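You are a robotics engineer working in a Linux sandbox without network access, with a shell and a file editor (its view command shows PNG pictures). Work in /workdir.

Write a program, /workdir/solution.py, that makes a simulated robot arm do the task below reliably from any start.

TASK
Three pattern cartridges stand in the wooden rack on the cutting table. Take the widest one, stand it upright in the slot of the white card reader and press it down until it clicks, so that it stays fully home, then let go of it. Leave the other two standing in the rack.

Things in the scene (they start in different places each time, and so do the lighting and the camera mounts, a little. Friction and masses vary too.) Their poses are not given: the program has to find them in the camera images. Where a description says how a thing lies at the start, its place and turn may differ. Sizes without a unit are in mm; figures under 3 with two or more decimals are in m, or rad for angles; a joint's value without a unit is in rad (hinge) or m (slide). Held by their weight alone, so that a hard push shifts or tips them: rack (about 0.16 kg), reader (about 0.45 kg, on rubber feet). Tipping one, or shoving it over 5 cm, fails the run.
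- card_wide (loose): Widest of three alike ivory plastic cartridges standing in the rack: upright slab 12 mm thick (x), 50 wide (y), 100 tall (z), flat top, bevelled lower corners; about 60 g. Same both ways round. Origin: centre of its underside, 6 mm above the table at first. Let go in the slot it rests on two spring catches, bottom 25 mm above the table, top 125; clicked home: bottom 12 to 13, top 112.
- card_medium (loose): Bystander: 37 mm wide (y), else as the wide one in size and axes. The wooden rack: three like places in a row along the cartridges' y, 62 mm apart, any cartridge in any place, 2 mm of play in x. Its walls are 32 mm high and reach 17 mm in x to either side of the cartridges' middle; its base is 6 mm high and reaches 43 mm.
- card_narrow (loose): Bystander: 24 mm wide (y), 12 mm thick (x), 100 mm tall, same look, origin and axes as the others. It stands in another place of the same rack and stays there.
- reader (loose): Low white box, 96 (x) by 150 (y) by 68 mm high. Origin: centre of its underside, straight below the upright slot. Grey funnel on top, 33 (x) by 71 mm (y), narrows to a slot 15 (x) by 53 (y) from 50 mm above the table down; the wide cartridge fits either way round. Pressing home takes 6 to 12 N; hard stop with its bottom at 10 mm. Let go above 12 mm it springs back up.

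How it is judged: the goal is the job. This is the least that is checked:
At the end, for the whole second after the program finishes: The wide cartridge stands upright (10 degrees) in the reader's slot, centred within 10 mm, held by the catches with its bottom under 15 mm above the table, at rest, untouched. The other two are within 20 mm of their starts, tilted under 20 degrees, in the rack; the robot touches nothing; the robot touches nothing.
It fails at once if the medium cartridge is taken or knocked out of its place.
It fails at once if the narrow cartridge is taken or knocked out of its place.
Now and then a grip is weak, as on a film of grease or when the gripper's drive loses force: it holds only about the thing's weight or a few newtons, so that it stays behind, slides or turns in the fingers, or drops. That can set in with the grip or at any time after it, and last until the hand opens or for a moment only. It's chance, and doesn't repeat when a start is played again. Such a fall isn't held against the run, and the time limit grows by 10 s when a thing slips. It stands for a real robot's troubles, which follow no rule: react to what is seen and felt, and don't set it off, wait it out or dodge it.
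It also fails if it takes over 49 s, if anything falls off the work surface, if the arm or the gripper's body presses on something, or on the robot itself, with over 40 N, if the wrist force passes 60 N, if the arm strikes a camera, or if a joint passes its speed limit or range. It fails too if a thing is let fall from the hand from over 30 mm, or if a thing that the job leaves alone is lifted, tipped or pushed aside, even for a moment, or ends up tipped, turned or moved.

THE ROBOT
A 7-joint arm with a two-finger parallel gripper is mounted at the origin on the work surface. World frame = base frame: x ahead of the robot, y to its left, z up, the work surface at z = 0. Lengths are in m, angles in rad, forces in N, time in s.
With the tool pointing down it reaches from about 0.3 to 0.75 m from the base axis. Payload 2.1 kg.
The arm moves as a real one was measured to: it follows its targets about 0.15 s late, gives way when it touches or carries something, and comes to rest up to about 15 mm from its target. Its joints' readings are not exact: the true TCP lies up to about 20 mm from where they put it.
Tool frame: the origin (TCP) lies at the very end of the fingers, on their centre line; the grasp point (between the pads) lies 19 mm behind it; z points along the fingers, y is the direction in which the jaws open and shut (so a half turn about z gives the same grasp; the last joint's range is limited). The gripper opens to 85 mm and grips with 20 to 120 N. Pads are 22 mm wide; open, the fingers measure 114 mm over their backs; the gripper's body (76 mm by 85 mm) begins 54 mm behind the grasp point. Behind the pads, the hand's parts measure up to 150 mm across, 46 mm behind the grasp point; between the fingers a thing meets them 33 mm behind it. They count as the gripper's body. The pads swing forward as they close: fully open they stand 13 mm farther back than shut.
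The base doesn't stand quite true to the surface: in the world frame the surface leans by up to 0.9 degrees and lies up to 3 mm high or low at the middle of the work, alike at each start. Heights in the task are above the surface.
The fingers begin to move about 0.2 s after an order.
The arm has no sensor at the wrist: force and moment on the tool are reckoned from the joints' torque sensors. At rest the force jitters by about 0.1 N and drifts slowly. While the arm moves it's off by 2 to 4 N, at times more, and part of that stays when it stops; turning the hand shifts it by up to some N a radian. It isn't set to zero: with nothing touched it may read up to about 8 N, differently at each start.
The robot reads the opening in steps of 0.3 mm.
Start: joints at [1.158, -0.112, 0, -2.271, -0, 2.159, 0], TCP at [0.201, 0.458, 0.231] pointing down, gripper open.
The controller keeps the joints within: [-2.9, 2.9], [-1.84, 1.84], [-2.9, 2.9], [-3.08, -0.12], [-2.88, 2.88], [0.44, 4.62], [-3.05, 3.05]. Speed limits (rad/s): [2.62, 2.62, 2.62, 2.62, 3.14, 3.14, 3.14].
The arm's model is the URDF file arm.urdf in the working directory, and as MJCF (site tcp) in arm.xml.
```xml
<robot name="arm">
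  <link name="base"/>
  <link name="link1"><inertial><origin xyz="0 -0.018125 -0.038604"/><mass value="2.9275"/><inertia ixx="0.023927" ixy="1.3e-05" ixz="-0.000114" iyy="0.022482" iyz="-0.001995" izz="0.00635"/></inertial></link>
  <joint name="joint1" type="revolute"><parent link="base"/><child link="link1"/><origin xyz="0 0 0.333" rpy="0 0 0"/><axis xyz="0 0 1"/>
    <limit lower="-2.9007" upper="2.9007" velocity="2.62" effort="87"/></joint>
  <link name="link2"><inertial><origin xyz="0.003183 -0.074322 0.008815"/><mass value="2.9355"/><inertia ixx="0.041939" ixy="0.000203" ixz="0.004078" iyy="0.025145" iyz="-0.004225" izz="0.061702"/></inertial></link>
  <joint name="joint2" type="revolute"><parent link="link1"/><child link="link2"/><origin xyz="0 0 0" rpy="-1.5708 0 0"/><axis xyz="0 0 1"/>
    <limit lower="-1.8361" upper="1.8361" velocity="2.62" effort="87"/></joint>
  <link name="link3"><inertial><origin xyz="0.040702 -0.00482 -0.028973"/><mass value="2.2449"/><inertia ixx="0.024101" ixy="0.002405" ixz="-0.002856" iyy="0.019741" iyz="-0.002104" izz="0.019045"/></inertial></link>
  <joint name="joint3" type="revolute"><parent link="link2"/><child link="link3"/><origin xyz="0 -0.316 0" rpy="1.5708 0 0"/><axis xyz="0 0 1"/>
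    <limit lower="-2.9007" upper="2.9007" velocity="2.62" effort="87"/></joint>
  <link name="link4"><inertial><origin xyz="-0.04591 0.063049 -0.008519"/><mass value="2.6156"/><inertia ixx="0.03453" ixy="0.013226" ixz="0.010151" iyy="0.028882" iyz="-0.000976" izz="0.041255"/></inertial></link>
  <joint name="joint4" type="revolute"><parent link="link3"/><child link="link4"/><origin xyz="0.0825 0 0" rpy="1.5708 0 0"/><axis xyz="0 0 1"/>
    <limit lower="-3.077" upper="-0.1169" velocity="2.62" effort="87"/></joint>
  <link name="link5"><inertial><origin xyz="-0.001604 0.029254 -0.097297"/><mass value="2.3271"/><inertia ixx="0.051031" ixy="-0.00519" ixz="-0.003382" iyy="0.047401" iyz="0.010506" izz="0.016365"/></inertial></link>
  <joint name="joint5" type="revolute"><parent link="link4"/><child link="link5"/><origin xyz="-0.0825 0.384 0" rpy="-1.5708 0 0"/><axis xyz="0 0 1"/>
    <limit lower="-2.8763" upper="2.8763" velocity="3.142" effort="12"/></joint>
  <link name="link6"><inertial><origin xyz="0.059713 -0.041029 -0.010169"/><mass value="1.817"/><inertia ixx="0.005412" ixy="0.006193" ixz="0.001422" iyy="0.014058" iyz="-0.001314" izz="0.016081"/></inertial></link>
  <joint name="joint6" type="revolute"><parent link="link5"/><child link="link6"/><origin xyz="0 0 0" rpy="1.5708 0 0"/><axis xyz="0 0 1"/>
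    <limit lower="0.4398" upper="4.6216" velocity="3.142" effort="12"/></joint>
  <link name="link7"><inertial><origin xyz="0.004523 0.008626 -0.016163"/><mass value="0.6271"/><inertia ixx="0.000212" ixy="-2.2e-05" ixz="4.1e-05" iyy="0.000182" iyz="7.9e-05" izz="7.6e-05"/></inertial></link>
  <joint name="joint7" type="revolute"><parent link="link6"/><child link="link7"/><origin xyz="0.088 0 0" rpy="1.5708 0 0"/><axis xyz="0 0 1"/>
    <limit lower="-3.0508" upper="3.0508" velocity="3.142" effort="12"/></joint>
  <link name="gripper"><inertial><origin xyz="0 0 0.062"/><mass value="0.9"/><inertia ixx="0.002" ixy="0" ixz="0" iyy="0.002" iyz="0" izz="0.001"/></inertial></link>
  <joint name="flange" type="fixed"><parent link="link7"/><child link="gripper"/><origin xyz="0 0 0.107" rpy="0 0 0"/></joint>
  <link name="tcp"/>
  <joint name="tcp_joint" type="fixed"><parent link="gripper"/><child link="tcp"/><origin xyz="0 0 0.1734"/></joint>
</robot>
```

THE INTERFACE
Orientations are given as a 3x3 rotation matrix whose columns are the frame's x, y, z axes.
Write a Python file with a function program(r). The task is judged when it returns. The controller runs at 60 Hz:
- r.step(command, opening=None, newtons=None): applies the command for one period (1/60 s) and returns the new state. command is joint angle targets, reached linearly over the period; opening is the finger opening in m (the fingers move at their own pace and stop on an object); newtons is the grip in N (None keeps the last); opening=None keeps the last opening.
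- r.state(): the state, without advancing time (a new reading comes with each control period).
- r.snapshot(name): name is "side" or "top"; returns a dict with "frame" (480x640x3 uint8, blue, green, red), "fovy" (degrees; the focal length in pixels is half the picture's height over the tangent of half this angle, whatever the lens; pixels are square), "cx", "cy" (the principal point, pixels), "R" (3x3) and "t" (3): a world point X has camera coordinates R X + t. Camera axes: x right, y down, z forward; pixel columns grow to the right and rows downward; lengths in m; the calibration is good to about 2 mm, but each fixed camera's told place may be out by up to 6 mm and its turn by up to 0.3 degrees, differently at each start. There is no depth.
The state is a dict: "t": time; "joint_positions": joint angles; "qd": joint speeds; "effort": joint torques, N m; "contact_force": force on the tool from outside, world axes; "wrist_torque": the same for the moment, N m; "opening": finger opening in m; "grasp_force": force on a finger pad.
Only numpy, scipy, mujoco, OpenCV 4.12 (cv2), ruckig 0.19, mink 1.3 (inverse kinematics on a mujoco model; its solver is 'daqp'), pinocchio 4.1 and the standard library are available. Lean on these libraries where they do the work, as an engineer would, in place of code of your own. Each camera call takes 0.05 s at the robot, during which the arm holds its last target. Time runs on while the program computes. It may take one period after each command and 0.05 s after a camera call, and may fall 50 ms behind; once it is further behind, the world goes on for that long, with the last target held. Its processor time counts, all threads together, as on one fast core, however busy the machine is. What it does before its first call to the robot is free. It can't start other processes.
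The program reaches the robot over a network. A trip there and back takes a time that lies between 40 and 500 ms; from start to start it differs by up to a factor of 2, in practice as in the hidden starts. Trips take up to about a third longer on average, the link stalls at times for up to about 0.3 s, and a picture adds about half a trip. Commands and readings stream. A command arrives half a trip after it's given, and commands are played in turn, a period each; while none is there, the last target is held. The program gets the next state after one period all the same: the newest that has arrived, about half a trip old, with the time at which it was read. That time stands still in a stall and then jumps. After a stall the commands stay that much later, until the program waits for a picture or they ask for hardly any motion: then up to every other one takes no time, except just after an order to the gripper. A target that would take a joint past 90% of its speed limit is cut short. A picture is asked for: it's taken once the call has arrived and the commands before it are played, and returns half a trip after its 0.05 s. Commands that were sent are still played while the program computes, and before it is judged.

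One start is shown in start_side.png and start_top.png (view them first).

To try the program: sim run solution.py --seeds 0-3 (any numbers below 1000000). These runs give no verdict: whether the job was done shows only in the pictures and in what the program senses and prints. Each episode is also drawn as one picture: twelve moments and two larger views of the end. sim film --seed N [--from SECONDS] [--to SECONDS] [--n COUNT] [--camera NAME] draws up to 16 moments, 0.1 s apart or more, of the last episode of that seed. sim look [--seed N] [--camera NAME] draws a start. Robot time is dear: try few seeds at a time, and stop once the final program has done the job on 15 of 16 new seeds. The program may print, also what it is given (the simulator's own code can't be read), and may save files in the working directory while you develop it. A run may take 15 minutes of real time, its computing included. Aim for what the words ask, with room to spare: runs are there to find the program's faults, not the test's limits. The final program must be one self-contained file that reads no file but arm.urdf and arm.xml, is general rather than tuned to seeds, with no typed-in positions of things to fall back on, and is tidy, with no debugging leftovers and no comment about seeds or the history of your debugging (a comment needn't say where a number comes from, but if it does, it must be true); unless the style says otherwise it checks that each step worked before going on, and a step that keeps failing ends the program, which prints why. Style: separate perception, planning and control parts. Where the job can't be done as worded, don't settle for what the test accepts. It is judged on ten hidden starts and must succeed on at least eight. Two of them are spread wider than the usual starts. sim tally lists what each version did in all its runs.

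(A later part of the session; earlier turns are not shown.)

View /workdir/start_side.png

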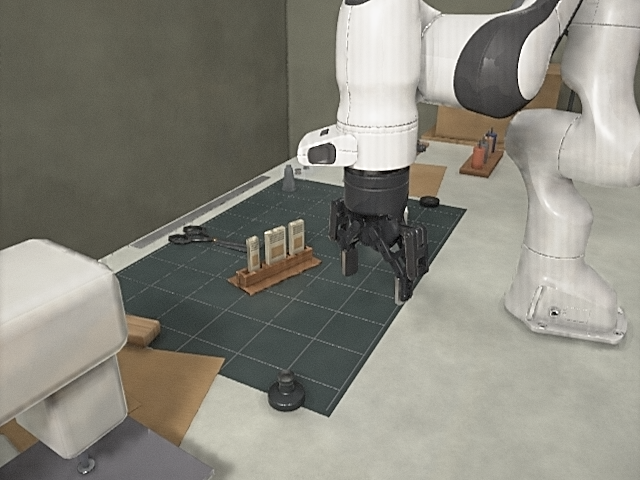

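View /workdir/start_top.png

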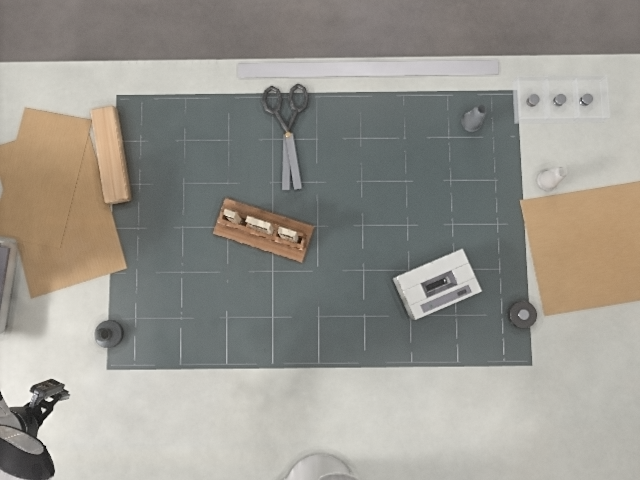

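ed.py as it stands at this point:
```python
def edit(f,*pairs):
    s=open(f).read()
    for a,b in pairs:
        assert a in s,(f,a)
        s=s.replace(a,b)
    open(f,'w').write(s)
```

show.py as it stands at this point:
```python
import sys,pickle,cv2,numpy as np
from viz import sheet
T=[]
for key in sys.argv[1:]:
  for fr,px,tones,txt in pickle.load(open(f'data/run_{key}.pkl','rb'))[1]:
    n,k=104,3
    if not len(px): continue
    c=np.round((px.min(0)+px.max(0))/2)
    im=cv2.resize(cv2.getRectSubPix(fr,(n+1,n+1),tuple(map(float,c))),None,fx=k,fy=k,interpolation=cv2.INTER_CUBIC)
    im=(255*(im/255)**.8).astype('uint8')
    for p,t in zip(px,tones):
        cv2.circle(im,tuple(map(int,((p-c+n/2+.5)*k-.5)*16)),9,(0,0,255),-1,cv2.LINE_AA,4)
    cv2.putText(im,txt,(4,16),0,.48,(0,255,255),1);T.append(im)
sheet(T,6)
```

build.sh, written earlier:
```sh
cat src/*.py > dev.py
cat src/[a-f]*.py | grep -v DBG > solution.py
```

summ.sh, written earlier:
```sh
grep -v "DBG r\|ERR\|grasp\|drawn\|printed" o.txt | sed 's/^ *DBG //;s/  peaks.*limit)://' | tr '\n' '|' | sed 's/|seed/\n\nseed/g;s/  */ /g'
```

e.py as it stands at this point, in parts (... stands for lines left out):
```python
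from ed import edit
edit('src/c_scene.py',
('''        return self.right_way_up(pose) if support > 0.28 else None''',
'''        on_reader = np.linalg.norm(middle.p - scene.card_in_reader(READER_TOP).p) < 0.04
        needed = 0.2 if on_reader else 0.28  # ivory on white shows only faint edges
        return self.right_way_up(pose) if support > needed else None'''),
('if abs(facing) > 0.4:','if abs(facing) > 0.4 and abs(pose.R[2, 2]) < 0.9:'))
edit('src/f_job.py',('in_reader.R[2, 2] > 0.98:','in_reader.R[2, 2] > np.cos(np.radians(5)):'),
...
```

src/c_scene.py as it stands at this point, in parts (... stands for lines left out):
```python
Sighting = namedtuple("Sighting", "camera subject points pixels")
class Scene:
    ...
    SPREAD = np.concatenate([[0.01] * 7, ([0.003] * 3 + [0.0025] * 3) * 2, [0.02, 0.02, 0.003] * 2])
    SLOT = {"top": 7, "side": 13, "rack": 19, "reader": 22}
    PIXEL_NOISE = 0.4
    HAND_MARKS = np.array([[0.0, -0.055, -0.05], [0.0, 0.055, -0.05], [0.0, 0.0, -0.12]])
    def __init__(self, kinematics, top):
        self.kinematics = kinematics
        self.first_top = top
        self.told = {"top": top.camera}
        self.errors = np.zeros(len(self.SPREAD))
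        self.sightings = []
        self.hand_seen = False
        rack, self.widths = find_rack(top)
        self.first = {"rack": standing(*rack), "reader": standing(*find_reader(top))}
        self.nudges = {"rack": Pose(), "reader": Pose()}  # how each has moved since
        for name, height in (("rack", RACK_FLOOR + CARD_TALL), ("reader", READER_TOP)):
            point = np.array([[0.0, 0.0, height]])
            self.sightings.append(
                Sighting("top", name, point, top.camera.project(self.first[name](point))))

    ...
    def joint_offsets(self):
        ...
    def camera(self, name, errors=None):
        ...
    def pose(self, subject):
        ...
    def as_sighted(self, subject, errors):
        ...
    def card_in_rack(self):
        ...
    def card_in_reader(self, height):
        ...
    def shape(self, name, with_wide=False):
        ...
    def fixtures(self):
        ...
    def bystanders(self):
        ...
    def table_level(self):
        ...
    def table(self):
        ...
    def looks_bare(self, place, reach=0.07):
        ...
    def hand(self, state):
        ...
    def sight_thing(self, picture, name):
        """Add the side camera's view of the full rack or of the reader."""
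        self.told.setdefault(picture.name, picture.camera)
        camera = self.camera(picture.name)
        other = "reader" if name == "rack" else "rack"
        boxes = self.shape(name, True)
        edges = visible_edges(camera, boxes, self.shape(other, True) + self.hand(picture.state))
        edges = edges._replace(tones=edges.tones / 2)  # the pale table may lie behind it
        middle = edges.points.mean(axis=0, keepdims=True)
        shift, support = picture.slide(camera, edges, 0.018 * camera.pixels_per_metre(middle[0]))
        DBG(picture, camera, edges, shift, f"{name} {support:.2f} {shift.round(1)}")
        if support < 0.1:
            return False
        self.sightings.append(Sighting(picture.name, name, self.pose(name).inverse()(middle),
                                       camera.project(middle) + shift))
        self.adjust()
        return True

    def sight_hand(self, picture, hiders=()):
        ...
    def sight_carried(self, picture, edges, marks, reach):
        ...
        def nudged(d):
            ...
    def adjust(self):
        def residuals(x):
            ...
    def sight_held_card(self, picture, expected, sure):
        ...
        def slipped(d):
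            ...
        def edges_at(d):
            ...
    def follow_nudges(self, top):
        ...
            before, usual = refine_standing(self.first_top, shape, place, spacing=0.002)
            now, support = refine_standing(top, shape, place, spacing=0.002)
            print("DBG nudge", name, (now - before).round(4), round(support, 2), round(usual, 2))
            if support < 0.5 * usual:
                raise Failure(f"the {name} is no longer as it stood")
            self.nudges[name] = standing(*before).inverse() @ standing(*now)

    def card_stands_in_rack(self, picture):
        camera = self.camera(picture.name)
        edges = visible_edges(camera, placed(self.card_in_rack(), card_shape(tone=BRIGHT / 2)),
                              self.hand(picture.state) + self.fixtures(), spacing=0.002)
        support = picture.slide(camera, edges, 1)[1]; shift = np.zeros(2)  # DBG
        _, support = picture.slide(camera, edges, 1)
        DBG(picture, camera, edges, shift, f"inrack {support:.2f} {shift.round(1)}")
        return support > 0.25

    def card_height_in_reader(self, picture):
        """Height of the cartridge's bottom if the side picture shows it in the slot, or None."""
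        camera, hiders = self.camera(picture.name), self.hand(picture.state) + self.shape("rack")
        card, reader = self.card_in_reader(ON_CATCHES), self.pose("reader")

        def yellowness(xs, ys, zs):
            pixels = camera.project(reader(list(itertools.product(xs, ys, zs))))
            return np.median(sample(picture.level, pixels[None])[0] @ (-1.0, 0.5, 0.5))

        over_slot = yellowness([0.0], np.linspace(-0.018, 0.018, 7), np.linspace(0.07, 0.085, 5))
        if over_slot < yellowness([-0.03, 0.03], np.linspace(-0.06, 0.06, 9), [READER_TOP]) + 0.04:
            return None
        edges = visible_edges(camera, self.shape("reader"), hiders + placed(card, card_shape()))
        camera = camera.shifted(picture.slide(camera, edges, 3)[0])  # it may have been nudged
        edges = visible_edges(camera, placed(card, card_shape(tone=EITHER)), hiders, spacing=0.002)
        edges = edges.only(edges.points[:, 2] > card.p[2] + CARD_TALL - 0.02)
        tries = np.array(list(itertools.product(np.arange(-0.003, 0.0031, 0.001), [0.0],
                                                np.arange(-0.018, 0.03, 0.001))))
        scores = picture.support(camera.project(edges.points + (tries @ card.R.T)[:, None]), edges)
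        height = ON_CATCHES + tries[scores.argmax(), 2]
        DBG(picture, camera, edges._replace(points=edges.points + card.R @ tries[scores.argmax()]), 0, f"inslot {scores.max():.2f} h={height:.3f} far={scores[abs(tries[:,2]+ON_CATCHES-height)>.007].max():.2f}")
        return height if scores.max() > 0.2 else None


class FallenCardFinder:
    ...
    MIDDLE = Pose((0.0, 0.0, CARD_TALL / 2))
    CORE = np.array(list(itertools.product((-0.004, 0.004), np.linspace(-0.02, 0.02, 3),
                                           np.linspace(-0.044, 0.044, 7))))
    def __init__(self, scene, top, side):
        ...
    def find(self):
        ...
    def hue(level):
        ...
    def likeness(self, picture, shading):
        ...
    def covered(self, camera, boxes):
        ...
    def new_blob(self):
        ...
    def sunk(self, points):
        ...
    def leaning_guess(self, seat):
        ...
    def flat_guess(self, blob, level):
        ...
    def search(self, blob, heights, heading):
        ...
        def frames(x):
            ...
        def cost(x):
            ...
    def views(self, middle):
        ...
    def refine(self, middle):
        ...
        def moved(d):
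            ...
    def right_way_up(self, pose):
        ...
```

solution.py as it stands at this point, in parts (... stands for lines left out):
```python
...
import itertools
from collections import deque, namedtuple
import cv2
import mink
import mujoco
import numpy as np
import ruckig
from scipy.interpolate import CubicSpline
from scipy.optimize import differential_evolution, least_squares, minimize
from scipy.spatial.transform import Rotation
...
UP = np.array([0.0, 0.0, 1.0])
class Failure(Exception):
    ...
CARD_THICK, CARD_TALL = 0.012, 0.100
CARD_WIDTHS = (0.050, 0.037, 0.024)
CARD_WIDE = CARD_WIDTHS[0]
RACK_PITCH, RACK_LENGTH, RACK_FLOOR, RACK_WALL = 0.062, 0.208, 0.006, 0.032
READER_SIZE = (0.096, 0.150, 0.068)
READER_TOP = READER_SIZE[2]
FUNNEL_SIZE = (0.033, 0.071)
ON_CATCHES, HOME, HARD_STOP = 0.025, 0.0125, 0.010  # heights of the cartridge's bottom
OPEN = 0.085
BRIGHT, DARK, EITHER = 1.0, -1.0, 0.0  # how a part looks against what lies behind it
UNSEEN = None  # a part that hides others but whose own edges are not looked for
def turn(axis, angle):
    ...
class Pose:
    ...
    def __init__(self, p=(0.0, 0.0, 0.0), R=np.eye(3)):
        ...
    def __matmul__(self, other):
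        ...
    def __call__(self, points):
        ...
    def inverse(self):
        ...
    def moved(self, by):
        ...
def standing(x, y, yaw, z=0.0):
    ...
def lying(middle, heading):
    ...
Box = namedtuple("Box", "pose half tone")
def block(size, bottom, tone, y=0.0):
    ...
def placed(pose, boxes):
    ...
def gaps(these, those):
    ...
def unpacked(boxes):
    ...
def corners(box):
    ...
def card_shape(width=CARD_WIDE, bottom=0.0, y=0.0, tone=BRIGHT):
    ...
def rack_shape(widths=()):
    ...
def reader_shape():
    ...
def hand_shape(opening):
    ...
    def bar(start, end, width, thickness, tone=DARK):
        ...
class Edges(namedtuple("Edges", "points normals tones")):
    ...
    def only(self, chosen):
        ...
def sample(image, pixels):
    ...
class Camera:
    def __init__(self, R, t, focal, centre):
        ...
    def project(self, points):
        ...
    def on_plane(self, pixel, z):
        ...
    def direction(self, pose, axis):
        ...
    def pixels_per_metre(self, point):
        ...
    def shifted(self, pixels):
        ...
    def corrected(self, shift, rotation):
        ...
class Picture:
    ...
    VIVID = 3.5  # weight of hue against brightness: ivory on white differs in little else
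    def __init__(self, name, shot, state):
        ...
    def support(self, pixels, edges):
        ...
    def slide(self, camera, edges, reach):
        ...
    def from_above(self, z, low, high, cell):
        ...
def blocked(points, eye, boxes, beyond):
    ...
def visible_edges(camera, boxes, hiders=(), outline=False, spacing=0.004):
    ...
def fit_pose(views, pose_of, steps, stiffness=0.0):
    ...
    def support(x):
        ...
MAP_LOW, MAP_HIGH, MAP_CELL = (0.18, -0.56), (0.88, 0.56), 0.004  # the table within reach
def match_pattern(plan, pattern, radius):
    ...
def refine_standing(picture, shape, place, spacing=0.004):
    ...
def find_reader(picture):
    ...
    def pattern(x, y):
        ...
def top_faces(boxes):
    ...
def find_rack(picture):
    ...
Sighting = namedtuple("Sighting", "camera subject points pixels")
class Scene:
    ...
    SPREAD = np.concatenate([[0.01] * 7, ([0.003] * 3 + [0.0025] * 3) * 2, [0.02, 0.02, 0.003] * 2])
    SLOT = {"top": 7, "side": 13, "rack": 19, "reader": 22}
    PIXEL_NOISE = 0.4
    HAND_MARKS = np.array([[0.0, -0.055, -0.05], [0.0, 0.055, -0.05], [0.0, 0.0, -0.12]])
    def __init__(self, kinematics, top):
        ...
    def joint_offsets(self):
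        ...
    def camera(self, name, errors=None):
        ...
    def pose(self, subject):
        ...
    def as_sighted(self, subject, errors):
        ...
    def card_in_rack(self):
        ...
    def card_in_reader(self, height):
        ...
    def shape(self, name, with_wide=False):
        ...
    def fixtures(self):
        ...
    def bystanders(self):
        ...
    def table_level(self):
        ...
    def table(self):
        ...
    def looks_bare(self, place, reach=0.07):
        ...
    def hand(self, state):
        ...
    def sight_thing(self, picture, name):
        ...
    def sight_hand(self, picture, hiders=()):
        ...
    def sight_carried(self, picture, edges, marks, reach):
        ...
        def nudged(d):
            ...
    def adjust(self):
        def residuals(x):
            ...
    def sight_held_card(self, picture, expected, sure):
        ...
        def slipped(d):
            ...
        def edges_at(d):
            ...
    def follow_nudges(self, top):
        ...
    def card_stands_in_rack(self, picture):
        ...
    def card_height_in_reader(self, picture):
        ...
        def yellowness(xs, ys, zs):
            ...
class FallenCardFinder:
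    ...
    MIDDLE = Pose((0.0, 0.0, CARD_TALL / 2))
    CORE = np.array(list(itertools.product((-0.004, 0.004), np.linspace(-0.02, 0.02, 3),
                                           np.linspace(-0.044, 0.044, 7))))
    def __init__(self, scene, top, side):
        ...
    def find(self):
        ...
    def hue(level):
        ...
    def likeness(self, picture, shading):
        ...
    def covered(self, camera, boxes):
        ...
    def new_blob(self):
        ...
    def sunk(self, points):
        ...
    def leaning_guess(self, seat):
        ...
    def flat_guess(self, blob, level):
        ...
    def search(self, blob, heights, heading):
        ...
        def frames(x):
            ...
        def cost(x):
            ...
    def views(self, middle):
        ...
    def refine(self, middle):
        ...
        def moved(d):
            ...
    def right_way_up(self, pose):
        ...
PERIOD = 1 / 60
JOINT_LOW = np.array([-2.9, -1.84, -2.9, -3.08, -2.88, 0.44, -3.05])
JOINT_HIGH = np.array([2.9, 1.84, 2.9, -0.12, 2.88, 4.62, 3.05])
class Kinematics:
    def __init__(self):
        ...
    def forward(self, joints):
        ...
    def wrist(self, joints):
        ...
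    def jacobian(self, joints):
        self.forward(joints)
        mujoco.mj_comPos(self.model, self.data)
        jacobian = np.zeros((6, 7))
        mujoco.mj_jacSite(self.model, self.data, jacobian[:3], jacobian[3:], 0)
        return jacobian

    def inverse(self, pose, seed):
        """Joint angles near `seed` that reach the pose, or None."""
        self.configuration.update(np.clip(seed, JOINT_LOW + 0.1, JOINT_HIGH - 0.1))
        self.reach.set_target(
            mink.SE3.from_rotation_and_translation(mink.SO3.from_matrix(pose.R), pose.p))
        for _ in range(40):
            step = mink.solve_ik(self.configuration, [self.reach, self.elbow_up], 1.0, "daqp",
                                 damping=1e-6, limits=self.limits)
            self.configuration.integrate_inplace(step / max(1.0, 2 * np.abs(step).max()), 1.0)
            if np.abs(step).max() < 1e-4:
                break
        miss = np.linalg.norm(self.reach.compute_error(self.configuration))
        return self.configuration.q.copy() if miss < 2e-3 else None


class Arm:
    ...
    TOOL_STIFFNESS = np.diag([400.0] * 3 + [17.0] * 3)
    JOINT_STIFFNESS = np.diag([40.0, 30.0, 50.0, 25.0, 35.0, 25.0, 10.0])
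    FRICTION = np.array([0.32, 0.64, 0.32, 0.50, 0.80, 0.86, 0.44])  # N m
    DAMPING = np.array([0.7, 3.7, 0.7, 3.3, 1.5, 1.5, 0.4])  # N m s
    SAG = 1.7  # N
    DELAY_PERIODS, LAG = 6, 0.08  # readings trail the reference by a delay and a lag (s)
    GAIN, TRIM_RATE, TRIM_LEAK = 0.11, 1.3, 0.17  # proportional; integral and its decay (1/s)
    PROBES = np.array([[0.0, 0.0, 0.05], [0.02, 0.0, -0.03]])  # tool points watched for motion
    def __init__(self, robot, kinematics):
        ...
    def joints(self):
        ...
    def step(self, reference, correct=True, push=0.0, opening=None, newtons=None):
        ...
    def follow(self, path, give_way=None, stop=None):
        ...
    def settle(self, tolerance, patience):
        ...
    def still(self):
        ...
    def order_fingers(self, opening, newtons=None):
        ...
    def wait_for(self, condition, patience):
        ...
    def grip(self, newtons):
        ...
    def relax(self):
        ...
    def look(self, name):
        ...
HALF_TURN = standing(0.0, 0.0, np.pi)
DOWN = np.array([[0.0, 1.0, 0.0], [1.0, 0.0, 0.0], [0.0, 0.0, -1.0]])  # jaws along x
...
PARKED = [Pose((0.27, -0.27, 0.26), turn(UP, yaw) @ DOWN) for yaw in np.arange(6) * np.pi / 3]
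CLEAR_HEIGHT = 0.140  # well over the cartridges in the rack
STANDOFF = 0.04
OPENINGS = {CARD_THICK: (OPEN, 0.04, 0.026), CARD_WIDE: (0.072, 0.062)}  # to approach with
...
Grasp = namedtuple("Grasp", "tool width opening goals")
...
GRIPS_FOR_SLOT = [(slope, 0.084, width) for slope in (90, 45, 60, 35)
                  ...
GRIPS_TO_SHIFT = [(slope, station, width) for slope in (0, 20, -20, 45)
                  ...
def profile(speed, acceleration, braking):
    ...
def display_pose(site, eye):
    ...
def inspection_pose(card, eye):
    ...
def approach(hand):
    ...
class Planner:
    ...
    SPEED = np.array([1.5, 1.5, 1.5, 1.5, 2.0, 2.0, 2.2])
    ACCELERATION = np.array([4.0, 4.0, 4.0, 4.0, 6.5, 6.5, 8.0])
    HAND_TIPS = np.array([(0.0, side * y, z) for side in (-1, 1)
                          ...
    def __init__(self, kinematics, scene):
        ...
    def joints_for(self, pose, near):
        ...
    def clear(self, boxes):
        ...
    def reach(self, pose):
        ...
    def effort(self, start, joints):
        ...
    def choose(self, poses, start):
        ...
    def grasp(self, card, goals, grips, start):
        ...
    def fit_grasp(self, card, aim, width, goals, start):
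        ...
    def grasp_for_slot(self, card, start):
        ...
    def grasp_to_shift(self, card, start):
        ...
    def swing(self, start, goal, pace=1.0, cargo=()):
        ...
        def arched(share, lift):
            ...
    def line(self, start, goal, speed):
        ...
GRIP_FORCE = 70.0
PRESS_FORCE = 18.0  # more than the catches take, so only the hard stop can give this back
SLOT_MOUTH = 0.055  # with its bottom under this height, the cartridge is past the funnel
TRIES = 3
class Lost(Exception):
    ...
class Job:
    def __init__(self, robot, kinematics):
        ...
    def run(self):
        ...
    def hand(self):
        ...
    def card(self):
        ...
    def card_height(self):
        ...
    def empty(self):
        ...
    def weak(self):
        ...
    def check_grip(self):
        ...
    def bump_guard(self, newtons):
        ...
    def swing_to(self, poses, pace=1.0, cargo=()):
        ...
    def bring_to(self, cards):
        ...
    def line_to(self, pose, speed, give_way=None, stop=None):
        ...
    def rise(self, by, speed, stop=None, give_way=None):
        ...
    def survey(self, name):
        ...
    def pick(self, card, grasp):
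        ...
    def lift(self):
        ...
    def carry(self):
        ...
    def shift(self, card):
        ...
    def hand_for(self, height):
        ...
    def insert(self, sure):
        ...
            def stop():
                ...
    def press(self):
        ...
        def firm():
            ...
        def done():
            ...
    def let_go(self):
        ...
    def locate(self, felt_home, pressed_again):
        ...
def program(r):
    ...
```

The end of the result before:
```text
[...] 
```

```bash
cd /workdir; cat > t16.py <<'E'
import pickle,numpy as np
L=pickle.load(open('data/run_0a3927.pkl','rb'))[0]
for t0 in (8.0,17.,27.1):
    print([(round(s['t'],2),round(s['opening']*1e3,1),round(float(s['grasp_force']),1)) for _,_,s,_ in L[::8] if t0+.5<s['t']<t0+3.2])
from dev import *
import dev,glob
K=Kinematics();vals=[]
dev.print=lambda *a:vals.append(a)
for f in sorted(glob.glob('data/run_*.pkl')):
    raw=pickle.load(open(f,'rb'))[2];P=[Picture(n,x,s) for n,x,s in raw];S=Scene(K,P[0])
    for i,n in ((1,'reader'),(3,'rack')):
        S.sight_thing(P[i],n);S.sight_hand(P[i]);S.sight_hand(P[i+1])
    S.sight_hand(P[5],S.fixtures());o=[]
    for p in (P[1],P[5],P[-1]): S.card_stands_in_rack(p);o.append(vals[-1][-1].split()[1])
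    print(f[9:15],*o,end=' | ')
E
python t16.py
```

```text
[(8.59, 10.9, 68.9), (8.71, 10.9, 68.9), (8.86, 11.7, 10.6), (8.99, 12.0, 7.9), (9.12, 12.0, 7.9), (9.26, 12.0, 7.9), (9.39, 13.1, 0.0), (9.53, 32.8, 0.0), (9.66, 52.4, 0.0), (9.79, 71.8, 0.0), (9.93, 84.9, 0.0), (10.06, 84.9, 0.0), (10.19, 84.9, 0.0), (10.32, 84.9, 0.0), (10.45, 84.9, 0.0), (10.59, 84.9, 0.0), (10.72, 84.9, 0.0), (10.97, 84.9, 0.0), (11.12, 84.9, 0.0)]
[(17.57, 10.9, 68.9), (17.7, 10.9, 68.9), (17.83, 10.9, 68.9), (17.97, 10.9, 68.9), (18.1, 12.0, 6.8), (18.23, 12.0, 5.4), (18.36, 12.0, 5.1), (18.48, 12.0, 6.8), (18.63, 12.0, 8.2), (18.77, 12.0, 7.7), (18.9, 13.1, 0.0), (19.02, 31.4, 0.0), (19.17, 52.7, 0.0), (19.3, 71.8, 0.0), (19.43, 84.9, 0.0), (19.56, 84.9, 0.0), (19.7, 84.9, 0.0), (19.82, 84.9, 0.0), (19.97, 84.9, 0.0), (20.1, 84.9, 0.0)]
[(27.65, 10.9, 63.5), (27.78, 10.9, 69.0), (27.92, 10.9, 69.0), (28.05, 10.9, 69.0), (28.18, 10.9, 69.0), (28.32, 10.9, 68.9), (28.45, 10.9, 68.9), (28.58, 10.9, 68.9), (28.72, 10.9, 68.9), (28.85, 10.9, 68.9), (28.98, 10.9, 68.9), (29.11, 10.9, 68.9), (29.24, 10.9, 68.9), (29.36, 10.9, 68.9), (29.52, 10.9, 68.9), (29.65, 10.9, 68.9), (29.78, 10.9, 68.9), (29.91, 10.9, 68.9), (30.04, 10.9, 68.9), (30.18, 10.9, 68.9)]
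021ba4 0.40 0.40 0.05 | 0a3927 0.22 0.21 0.16 | 1961d3 0.40 0.40 -0.01 | 293c56 0.34 0.38 -0.06 | 293cda 0.34 0.38 -0.08 | 343934 0.43 0.47 0.02 | 374edd 0.49 0.51 0.24 | 41ce79 0.36 0.34 -0.05 | 4968e1 0.49 0.48 -0.05 | 508290 0.39 0.41 -0.01 | 5b42f3 0.32 0.31 -0.12 | 600c1a 0.43 0.45 0.16 | 616340 0.32 0.33 -0.03 | 75db1e 0.33 0.45 0.09 | 7c337b 0.44 0.45 0.16 | 7f63fb 0.30 0.30 0.15 | 8b7661 0.30 0.48 0.01 | 8bfd1c 0.52 0.52 0.09 | 985de9 0.51 0.51 -0.05 | 9af455 0.24 0.22 -0.06 | a024c3 0.35 0.36 -0.01 | a65ec8 0.52 0.52 -0.01 | a83ccd 0.50 0.51 0.12 | b2aeec 0.42 0.43 0.22 | b36ecf 0.35 0.38 -0.06 | babca7 0.39 0.38 0.08 | bff74c 0.37 0.35 -0.06 | c89af4 0.25 0.23 -0.06 | cc01f2 0.36 0.42 -0.03 | cf43b4 0.20 0.20 0.27 | d6cb9e 0.21 0.33 0.08 | e26f24 0.44 0.51 0.03 | ef95cf 0.23 0.41 0.05 | efb5ea 0.41 0.44 0.10 | f6d205 0.29 0.25 -0.12 | feaa2e 0.20 0.28 0.03 |
```

```bash
cd /workdir; sed -n 205,220p src/c_scene.py; cat > e.py <<'E'
from ed import edit
import re
s=open('src/c_scene.py').read()
a=s.index('    def card_stands_in_rack');b=s.index('    def card_height_in_reader')
s=s[:a]+'''    def card_stands_in_rack(self, picture):
        """Whether the cartridge shows in its place about as well as it did at first."""
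        def support(view):
            camera = self.camera(view.name)
            edges = visible_edges(camera, placed(self.card_in_rack(), card_shape(tone=BRIGHT / 2)),
                                  self.hand(view.state) + self.fixtures(), spacing=0.002)
            return view.slide(camera, edges, 1)[1]

        print("DBG inrack", picture.name, round(support(picture), 2), round(support(self.full_rack[picture.name]), 2))
        return support(picture) > max(0.19, 0.7 * support(self.full_rack[picture.name]))

'''+s[b:]
open('src/c_scene.py','w').write(s)
edit('src/c_scene.py',('''        self.told = {"top": top.camera}
''','''        self.full_rack = {"top": top}  # each camera's picture of the untouched rack
        self.told = {"top": top.camera}
'''),
('''        if support < 0.1:
            return False
''','''        if support < 0.1:
            return False
        if name == "rack":
            self.full_rack[picture.name] = picture
'''))
E
python e.py; sh build.sh; sed -i '1,4d' t16.py; sed -i '1i import pickle' t16.py; sed -i 's/for p in (P\[1\],P\[5\],P\[-1\]):.*/for p in [P[5],P[-1]]+[p for p in P[6:] if p.name=="top"][:1]: o.append((p.name[0],int(S.card_stands_in_rack(p)),*vals[-1][-2:]))/; s/end=. | .//' t16.py; python t16.py
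```

```text
            print("DBG nudge", name, (now - before).round(4), round(support, 2), round(usual, 2))
            if support < 0.5 * usual:
                raise Failure(f"the {name} is no longer as it stood")
            self.nudges[name] = standing(*before).inverse() @ standing(*now)

    def card_stands_in_rack(self, picture):
        camera = self.camera(picture.name)
        edges = visible_edges(camera, placed(self.card_in_rack(), card_shape(tone=BRIGHT / 2)),
                              self.hand(picture.state) + self.fixtures(), spacing=0.002)
        support = picture.slide(camera, edges, 1)[1]; shift = np.zeros(2)  # DBG
        _, support = picture.slide(camera, edges, 1)
        DBG(picture, camera, edges, shift, f"inrack {support:.2f} {shift.round(1)}")
        return support > 0.25

    def card_height_in_reader(self, picture):
        """Height of the cartridge's bottom if the side picture shows it in the slot, or None."""
021ba4 ('s', 1, 0.4, 0.41) ('s', 0, 0.05, 0.41)
0a3927 ('s', 1, 0.21, 0.22) ('s', 0, 0.16, 0.22) ('t', 1, 0.43, 0.43)
1961d3 ('s', 1, 0.4, 0.42) ('s', 0, -0.01, 0.42)
293c56 ('s', 1, 0.38, 0.37) ('s', 0, -0.06, 0.37) ('t', 0, 0.06, 0.38)
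293cda ('s', 1, 0.38, 0.36) ('s', 0, -0.08, 0.36)
343934 ('s', 1, 0.47, 0.45) ('s', 0, 0.02, 0.45)
374edd ('s', 1, 0.51, 0.49) ('s', 0, 0.24, 0.49)
41ce79 ('s', 1, 0.34, 0.34) ('s', 0, -0.05, 0.34)
4968e1 ('s', 1, 0.48, 0.48) ('s', 0, -0.05, 0.48)
508290 ('s', 1, 0.41, 0.4) ('s', 0, -0.01, 0.4)
5b42f3 ('s', 1, 0.31, 0.33) ('s', 0, -0.12, 0.33)
600c1a ('s', 1, 0.45, 0.45) ('s', 0, 0.16, 0.45)
616340 ('s', 1, 0.33, 0.38) ('s', 0, -0.03, 0.38)
75db1e ('s', 1, 0.45, 0.47) ('s', 0, 0.09, 0.47)
7c337b ('s', 1, 0.45, 0.43) ('s', 0, 0.16, 0.43)
7f63fb ('s', 1, 0.3, 0.24) ('s', 0, 0.15, 0.24)
8b7661 ('s', 1, 0.48, 0.47) ('s', 0, 0.01, 0.47) ('t', 0, 0.16, 0.33)
8bfd1c ('s', 1, 0.52, 0.52) ('s', 0, 0.09, 0.52)
985de9 ('s', 1, 0.51, 0.51) ('s', 0, -0.05, 0.51)
9af455 ('s', 1, 0.22, 0.29) ('s', 0, -0.06, 0.29) ('t', 0, 0.14, 0.44)
a024c3 ('s', 1, 0.36, 0.37) ('s', 0, -0.01, 0.37)
a65ec8 ('s', 1, 0.52, 0.52) ('s', 0, -0.01, 0.52)
a83ccd ('s', 1, 0.51, 0.51) ('s', 0, 0.12, 0.51) ('t', 0, 0.08, 0.47)
b2aeec ('s', 1, 0.43, 0.42) ('s', 0, 0.22, 0.42)
b36ecf ('s', 1, 0.38, 0.44) ('s', 0, -0.06, 0.44)
babca7 ('s', 1, 0.38, 0.39) ('s', 0, 0.08, 0.39) ('t', 0, 0.01, 0.34)
bff74c ('s', 1, 0.35, 0.36) ('s', 0, -0.06, 0.36)
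c89af4 ('s', 1, 0.23, 0.28) ('s', 0, -0.06, 0.28) ('t', 0, 0.1, 0.44)
cc01f2 ('s', 1, 0.42, 0.42) ('s', 0, -0.03, 0.42)
cf43b4 ('s', 1, 0.2, 0.21) ('s', 1, 0.27, 0.21) ('t', 1, 0.41, 0.36)
d6cb9e ('s', 1, 0.33, 0.33) ('s', 0, 0.08, 0.33)
e26f24 ('s', 1, 0.51, 0.49) ('s', 0, 0.03, 0.49)
ef95cf ('s', 1, 0.41, 0.41) ('s', 0, 0.05, 0.41)
efb5ea ('s', 1, 0.44, 0.43) ('s', 0, 0.1, 0.43)
f6d205 ('s', 1, 0.25, 0.26) ('s', 0, -0.12, 0.26)
feaa2e ('s', 1, 0.28, 0.3) ('s', 0, 0.03, 0.3)
```

```bash
cd /workdir; cat > hook_lean.py <<'E'

_press=Job.press;CNT=[0]
def press(self):
    if not CNT[0]:
        CNT[0]=1
        card=self.card();card=Pose(card.p+UP*.008)@Pose(R=card.R@turn((1,0,0),.27))
        self.line_to(card@self.in_hand.inverse(),.05,give_way=lambda:True)
        self.arm.wait_for(lambda:False,.4)
        raise Lost("TEST let go askew")
    return _press(self)
Job.press=press
E
cat dev.py hook_lean.py > devh.py; sim run devh.py --seeds 36 > o.txt; sh summ.sh
```

```text
seed 36: ran (31.23 s, 0.47 s of it while the program computed)| {'wrist_N': 17.78, 'joint_speed': 0.72}|side reader 0.55 [-0.3 -1.3]|side hand 0.43 [-1.5 1.2] 0.007|top hand 0.20 [-3.1 0.6] 0.001|side rack 0.47 [-0.7 1.4]|side hand 0.39 [3.6 1. ] -0.040|top hand 0.41 [0.1 0.1] 0.003|side hand 0.31 [-0.4 0.2] 0.001|settle 10.0 1.62 1.7|miss [ 0.8 1.1 -0.7]|side hand 0.43 [0.2 0.4] -0.007|side held 0.46 [ 0. 0.001 -0.03 ]|side hand 0.46 [0.3 0.1] -0.010|settle 16.83 0.96 1.4|insert 0.02465230455711528 18.4583| The cartridge TEST let go askew; looking for it.|side inslot 0.23 h=0.031 far=0.23|side hand 0.49 [ 0. -0.4] -0.003|settle 24.73 0.16 1.0|miss [-0.4 0. 0.9]|pressed [ 0.00040663 -0.00010229 0.01683743] 8.200000000000003 True 27.15|side inslot 0.38 h=0.007 far=0.28| The wide cartridge is home in the reader.|side rackmoved 0.49 [-0.2 0.2]| readermoved 0.54 [ 0.9 -1.4]| KEY 7a2cff 29.85|1 run|
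```

```bash
cd /workdir; python show.py 7a2cff; cat o.txt | tail -5
```

View /workdir/m.png

```text
    DBG side rackmoved 0.49 [-0.2  0.2]
    readermoved 0.54 [ 0.9 -1.4]
    KEY 7a2cff 29.85
seed 36 drawn, picture: /workdir/pics/film_49_36.png
1 run
```

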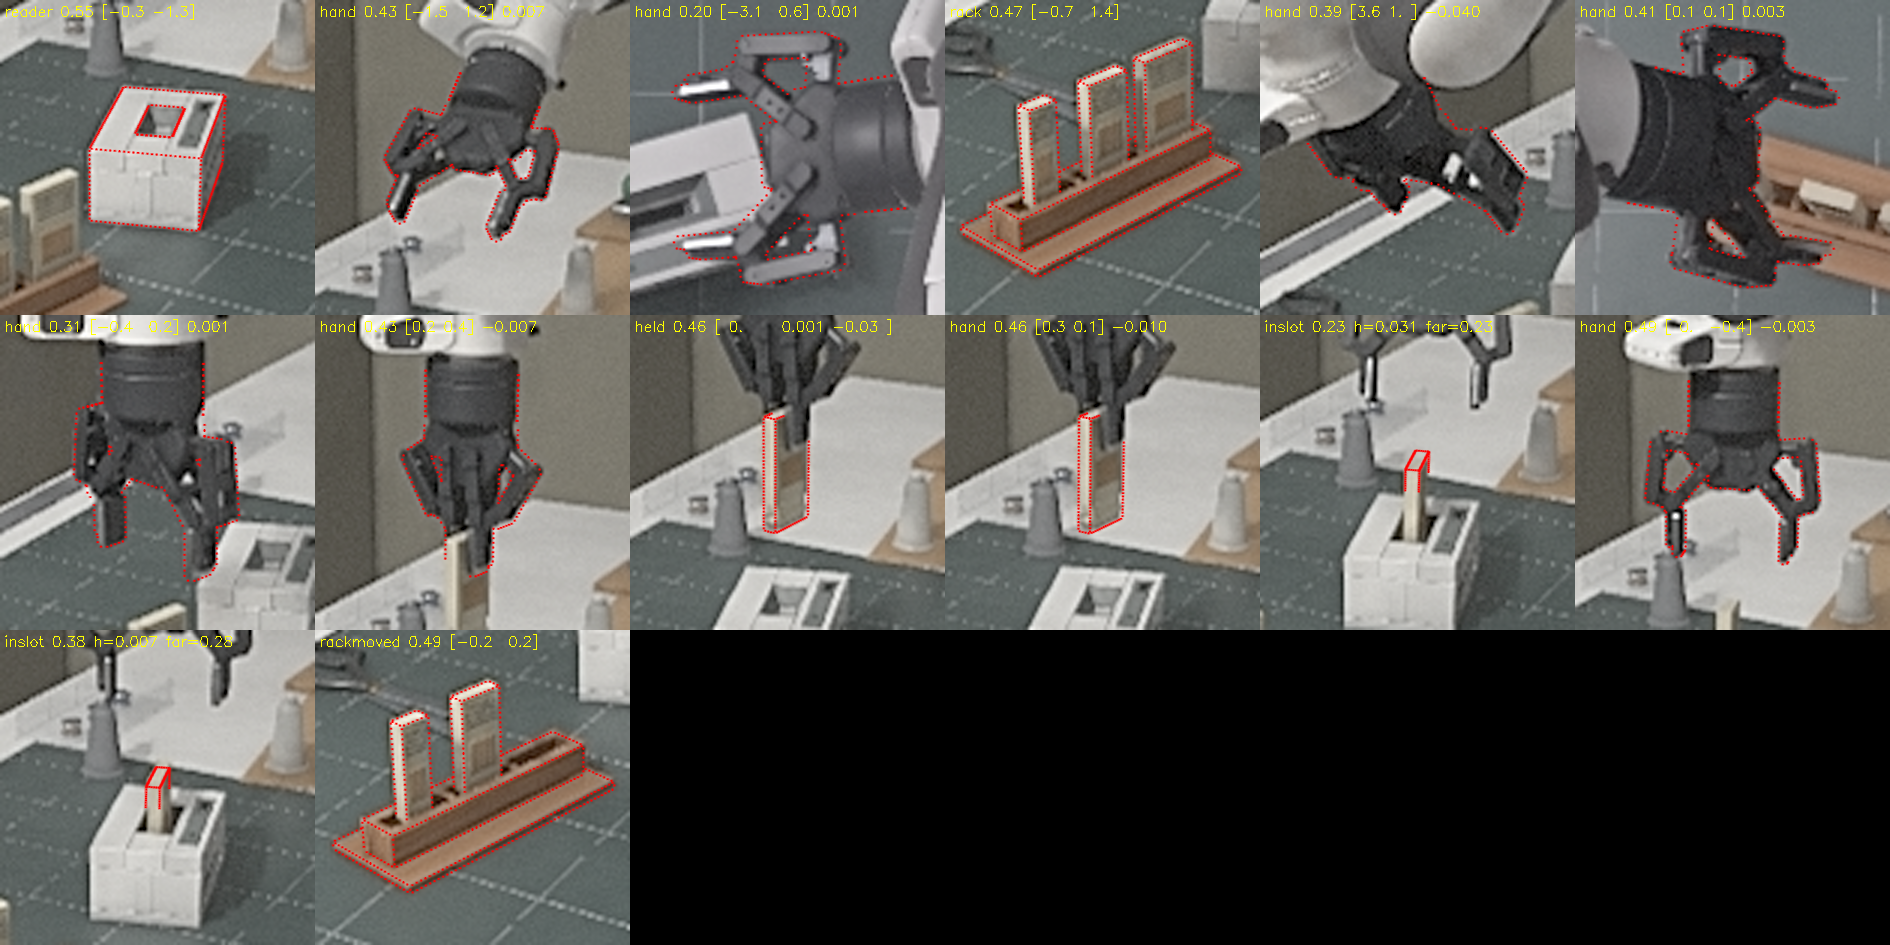

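```bash
cd /workdir; sh build.sh; python -m pyflakes solution.py 2>&1 | head; grep -n -i "dbg\|seed\|print(" solution.py; awk 'length>100' solution.py; python - <<'E'
import ast,re
s=open('solution.py').read();t=ast.parse(s)
names=set()
for n in ast.walk(t):
    if isinstance(n,(ast.FunctionDef,ast.ClassDef)): names.add(n.name)
    if isinstance(n,ast.Name) and isinstance(n.ctx,ast.Store): names.add(n.id)
    if isinstance(n,ast.Attribute) and isinstance(n.ctx,ast.Store): names.add(n.attr)
    if isinstance(n,ast.alias): names.add(n.name)
print([n for n in names if len(re.findall(r'\b'+re.escape(n)+r'\b',s))<2])
E
sed -i 's/def inverse(self, pose, seed)/def inverse(self, pose, near)/; s/near `seed`/close to `near`/; s/np.clip(seed,/np.clip(near,/' src/d_control.py; sh build.sh; md5sum solution.py; sim run solution.py --seeds 100-103
```

```text
828:    def inverse(self, pose, seed):
829:        """Joint angles near `seed` that reach the pose, or None."""
830:        self.configuration.update(np.clip(seed, JOINT_LOW + 0.1, JOINT_HIGH - 0.1))
1206:                print(f"The cartridge {lost}; looking for it.")
1210:                print("The wide cartridge is home in the reader.")
1431:        print(f"Stopped: {failure}.")
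['min_acceleration', '__matmul__', '__call__', 'program', 'max_jerk', 'max_velocity', 'numpy', 'current_position', 'target_position', 'max_acceleration']
831a38ff0379f9d49298b3eff1107962  solution.py
seed 100: ran (22.69 s, 0.46 s of it while the program computed)
  peaks (forces smoothed over 0.04 s; joint_speed as a share of its limit): {'wrist_N': 20.9, 'joint_speed': 0.71}
  printed:
    The wide cartridge is home in the reader.
seed 101: ran (21.64 s, 0.47 s of it while the program computed)
  peaks (forces smoothed over 0.04 s; joint_speed as a share of its limit): {'wrist_N': 18.33, 'joint_speed': 0.68}
  printed:
    The wide cartridge is home in the reader.
seed 102: ran (24.21 s, 0.54 s of it while the program computed)
  peaks (forces smoothed over 0.04 s; joint_speed as a share of its limit): {'wrist_N': 17.83, 'joint_speed': 0.68}
  printed:
    The wide cartridge is home in the reader.
seed 103: ran (1.52 s, 0.1 s of it while the program computed)
  peaks (forces smoothed over 0.04 s; joint_speed as a share of its limit): {'wrist_N': 0.05, 'joint_speed': 0.0}
  printed:
    Stopped: the top picture does not show which cartridge is the widest.
seed 100 drawn, picture: /workdir/pics/film_53_100.png
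seed 101 drawn, picture: /workdir/pics/film_53_101.png
seed 102 drawn, picture: /workdir/pics/film_53_102.png
4 run
```

```bash
cd /workdir; cat > grab.py <<'E'
import pickle,zlib
def program(r):
    t=r.snapshot("top");s=r.snapshot("side");st=r.state()
    key="%04x"%(zlib.crc32(t["t"].tobytes())&0xffff);print("KEY",key)
    pickle.dump((t,s,st),open(f"data/start_{key}.pkl","wb"))
E
sim run grab.py --seeds 103; ls data; sim look --help | head -20
```

```text
seed 103: ran (1.54 s)
  peaks (forces smoothed over 0.04 s; joint_speed as a share of its limit): {'wrist_N': 0.05, 'joint_speed': 0.0}
  printed:
    KEY 722b
1 run
mockpar.pkl
mockpar2.pkl
obs.pkl
p0_0.pkl
p0_1.pkl
p1.pkl
run_021ba4.pkl
run_0a3927.pkl
run_1961d3.pkl
run_293c56.pkl
run_293cda.pkl
run_343934.pkl
run_374edd.pkl
run_41ce79.pkl
run_4968e1.pkl
run_508290.pkl
run_5b42f3.pkl
run_600c1a.pkl
run_616340.pkl
run_75db1e.pkl
run_7a2cff.pkl
run_7c337b.pkl
run_7f63fb.pkl
run_8b7661.pkl
run_8bfd1c.pkl
run_985de9.pkl
run_9af455.pkl
run_a024c3.pkl
run_a65ec8.pkl
run_a83ccd.pkl
run_b2aeec.pkl
run_b36ecf.pkl
run_babca7.pkl
run_bff74c.pkl
run_c89af4.pkl
run_cc01f2.pkl
run_cf43b4.pkl
run_d6cb9e.pkl
run_e26f24.pkl
run_ef95cf.pkl
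run_efb5ea.pkl
run_f6d205.pkl
run_feaa2e.pkl
start_722b.pkl
usage: sim look [-h] [--seed SEED] [--camera CAMERA]

options:
  -h, --help       show this help message and exit
  --seed SEED
  --camera CAMERA
```

```bash
cd /workdir; cat > t17.py <<'E'
from dev import *
import dev,pickle,sys
np.set_printoptions(suppress=True,linewidth=200)
t,s,st=pickle.load(open(f'data/start_{sys.argv[1]}.pkl','rb'));picture=Picture('top',t,st)
print(find_reader(picture))
plan = picture.from_above(RACK_FLOOR, MAP_LOW, MAP_HIGH, MAP_CELL)
redness = np.clip(plan[..., 2] - plan[..., 1], 0.0, 0.25)
match, rough = match_pattern(redness, lambda x, y: (x < 0.043) & (y < RACK_LENGTH / 2), 0.11);print(match,rough)
rough, sp = refine_standing(picture, rack_shape()[:1], rough);print(rough,sp)
T=[]
for widths in itertools.permutations(CARD_WIDTHS):
    tops = top_faces(rack_shape(widths)[2:])
    place, support = refine_standing(picture, tops, rough, spacing=0.002)
    edges = visible_edges(picture.camera, placed(standing(*place), tops), spacing=0.002)
    row = picture.camera.direction(standing(*place), 1)
    ends = edges.only(np.abs(edges.normals @ row) > 0.7)
    e=picture.support(picture.camera.project(ends.points)[None], ends)[0]
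    print(widths,(place-rough).round(4),round(support,2),round(e,2))
    ce=picture.camera.project([*rough[:2],.05]).round();n,k=120,5
    im=cv2.resize(cv2.getRectSubPix(picture.frame,(n+1,n+1),tuple(ce)),None,fx=k,fy=k,interpolation=2)
    raw=im.copy()
    for x in picture.camera.project(np.vstack([edges.points,visible_edges(picture.camera,placed(standing(*rough),rack_shape()[:1])).points])): cv2.circle(im,tuple(map(int,(x-ce+n/2+.5)*k-.5)),1,(0,0,255),-1)
    T.append(im)
cv2.imwrite('m.png',np.vstack([np.hstack(T[:3]),np.hstack(T[3:])]))
cv2.imwrite('m1.png',np.hstack([t['frame'],s['frame'],raw[60:540]]))
E
python t17.py 722b
```

View /workdir/m.png

View /workdir/m1.png

```text
DBG reader [0.5073 0.286  0.1269] 0.8 0.64
[0.50731501 0.28602291 0.12685215]
0.9258942008018494 [ 0.5        -0.296       0.31415927]
[ 0.50231175 -0.29823952  0.29472584] 0.5002648348969599
(0.05, 0.037, 0.024) [-0.004   0.0103 -0.0005] 0.46 -0.09
(0.05, 0.024, 0.037) [-0.004   0.01   -0.0012] 0.47 -0.09
(0.037, 0.05, 0.024) [-0.003   0.0075  0.0035] 0.46 -0.24
(0.037, 0.024, 0.05) [-0.0029  0.0068  0.0043] 0.45 -0.31
(0.024, 0.05, 0.037) [-0.0029  0.0075  0.0039] 0.46 -0.29
(0.024, 0.037, 0.05) [-0.0007  0.0011  0.0046] 0.48 -0.16
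```

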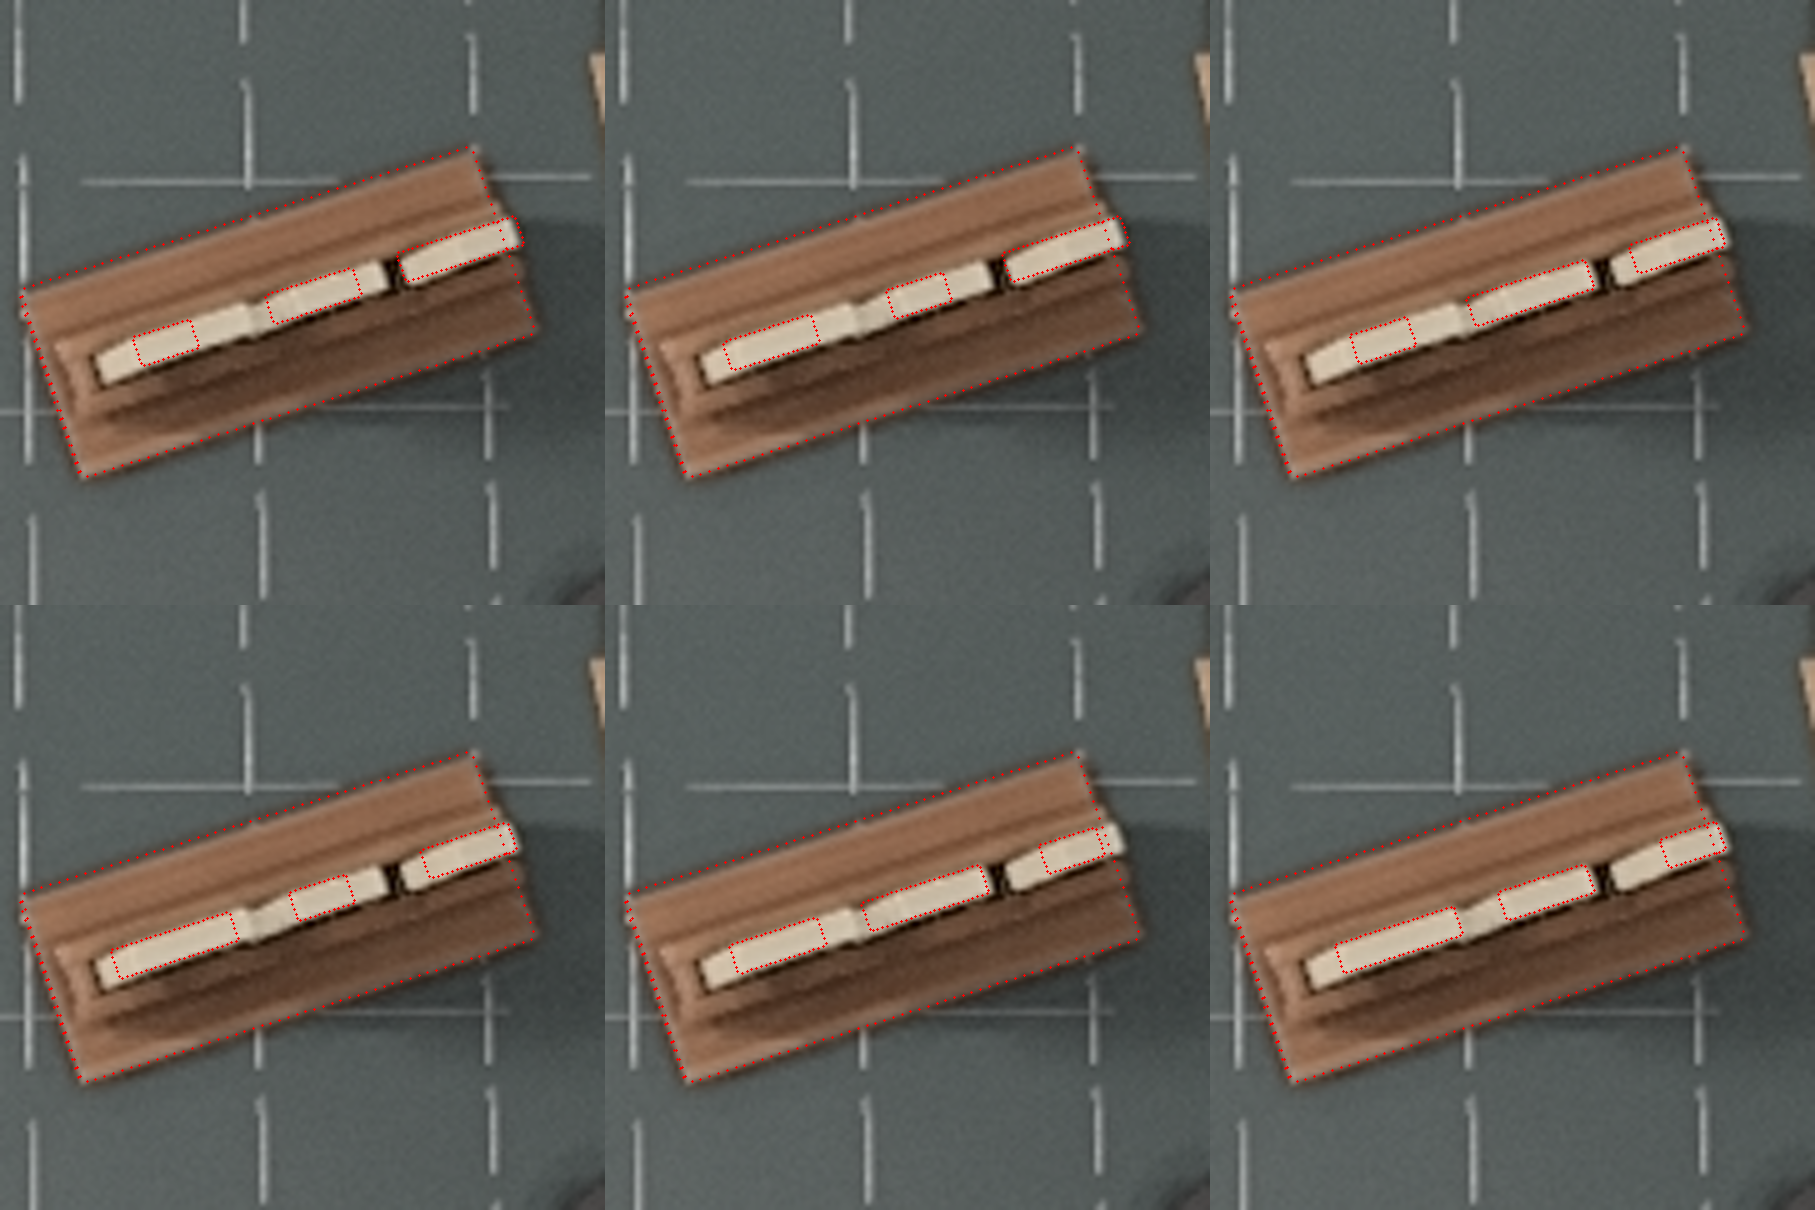

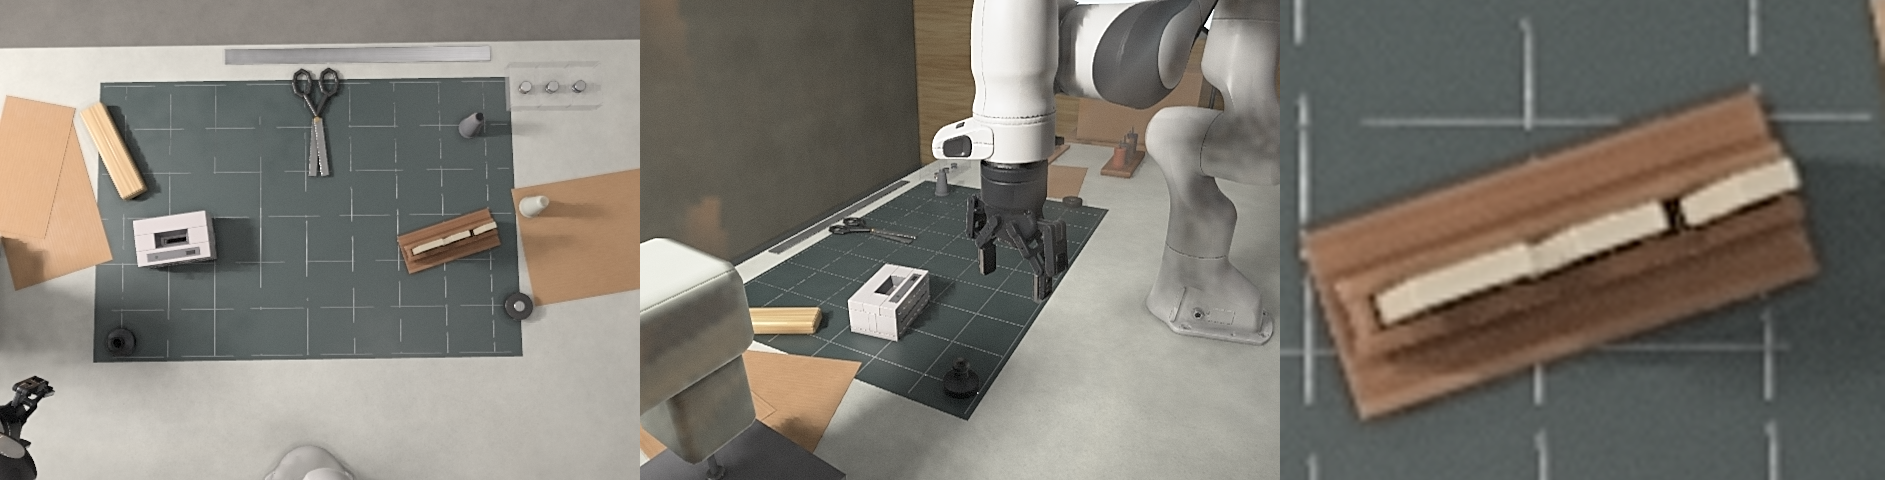

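```bash
cd /workdir; time sim look --seed 103 --camera top; time sim look --seed 200; ls -t pics | head -5; python -c "
import cv2,glob,os
for f in sorted(glob.glob('pics/*'),key=os.path.getmtime)[-3:]: print(f,cv2.imread(f).shape)
import pickle,numpy as np
for f in sorted(glob.glob('data/run*'))[:8]:
    x=pickle.load(open(f,'rb'))[2][0][1];print((-np.array(x['R']).T@x['t']).round(3),np.array(x['R'])[2].round(3),np.array(x['R'])[0].round(3),x['fovy'],x['cx'],x['cy'])
"
```

```text
picture: /workdir/pics/look_20.png
picture: /workdir/pics/look_21.png
look_21.png
look_20.png
film_53_102.png
film_53_101.png
film_53_100.png
pics/film_53_102.png (1125, 1200, 3)
pics/look_20.png (480, 640, 3)
pics/look_21.png (480, 640, 3)
[0.402 0.01  1.183] [ 0.087 -0.007 -0.996] [ 0.018 -1.     0.009] 47.66443954420133 319.7489815382937 245.26967747440958
[ 0.391 -0.011  1.174] [ 0.113 -0.003 -0.994] [-0.015 -1.     0.002] 47.66443954420133 319.7489815382937 245.26967747440958
[0.376 0.016 1.198] [ 0.124 -0.036 -0.992] [ 0.015 -0.999  0.038] 47.66443954420133 319.7489815382937 245.26967747440958
[ 0.395 -0.007  1.174] [ 0.088 -0.002 -0.996] [ 0.021 -1.     0.003] 47.66443954420133 319.7489815382937 245.26967747440958
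[ 0.395 -0.007  1.174] [ 0.088 -0.002 -0.996] [ 0.021 -1.     0.003] 47.66443954420133 319.7489815382937 245.26967747440958
[ 0.398 -0.009  1.192] [ 0.111 -0.015 -0.994] [ 0.003 -1.     0.016] 47.66443954420133 319.7489815382937 245.26967747440958
[ 0.395 -0.002  1.19 ] [ 0.086 -0.019 -0.996] [ 0.023 -1.     0.021] 47.66443954420133 319.7489815382937 245.26967747440958
[0.384 0.005 1.186] [ 0.114 -0.026 -0.993] [ 0.004 -1.     0.027] 47.66443954420133 319.7489815382937 245.26967747440958

real	0m1.102s
user	0m0.031s
sys	0m0.014s

real	0m4.177s
user	0m0.032s
sys	0m0.020s
```

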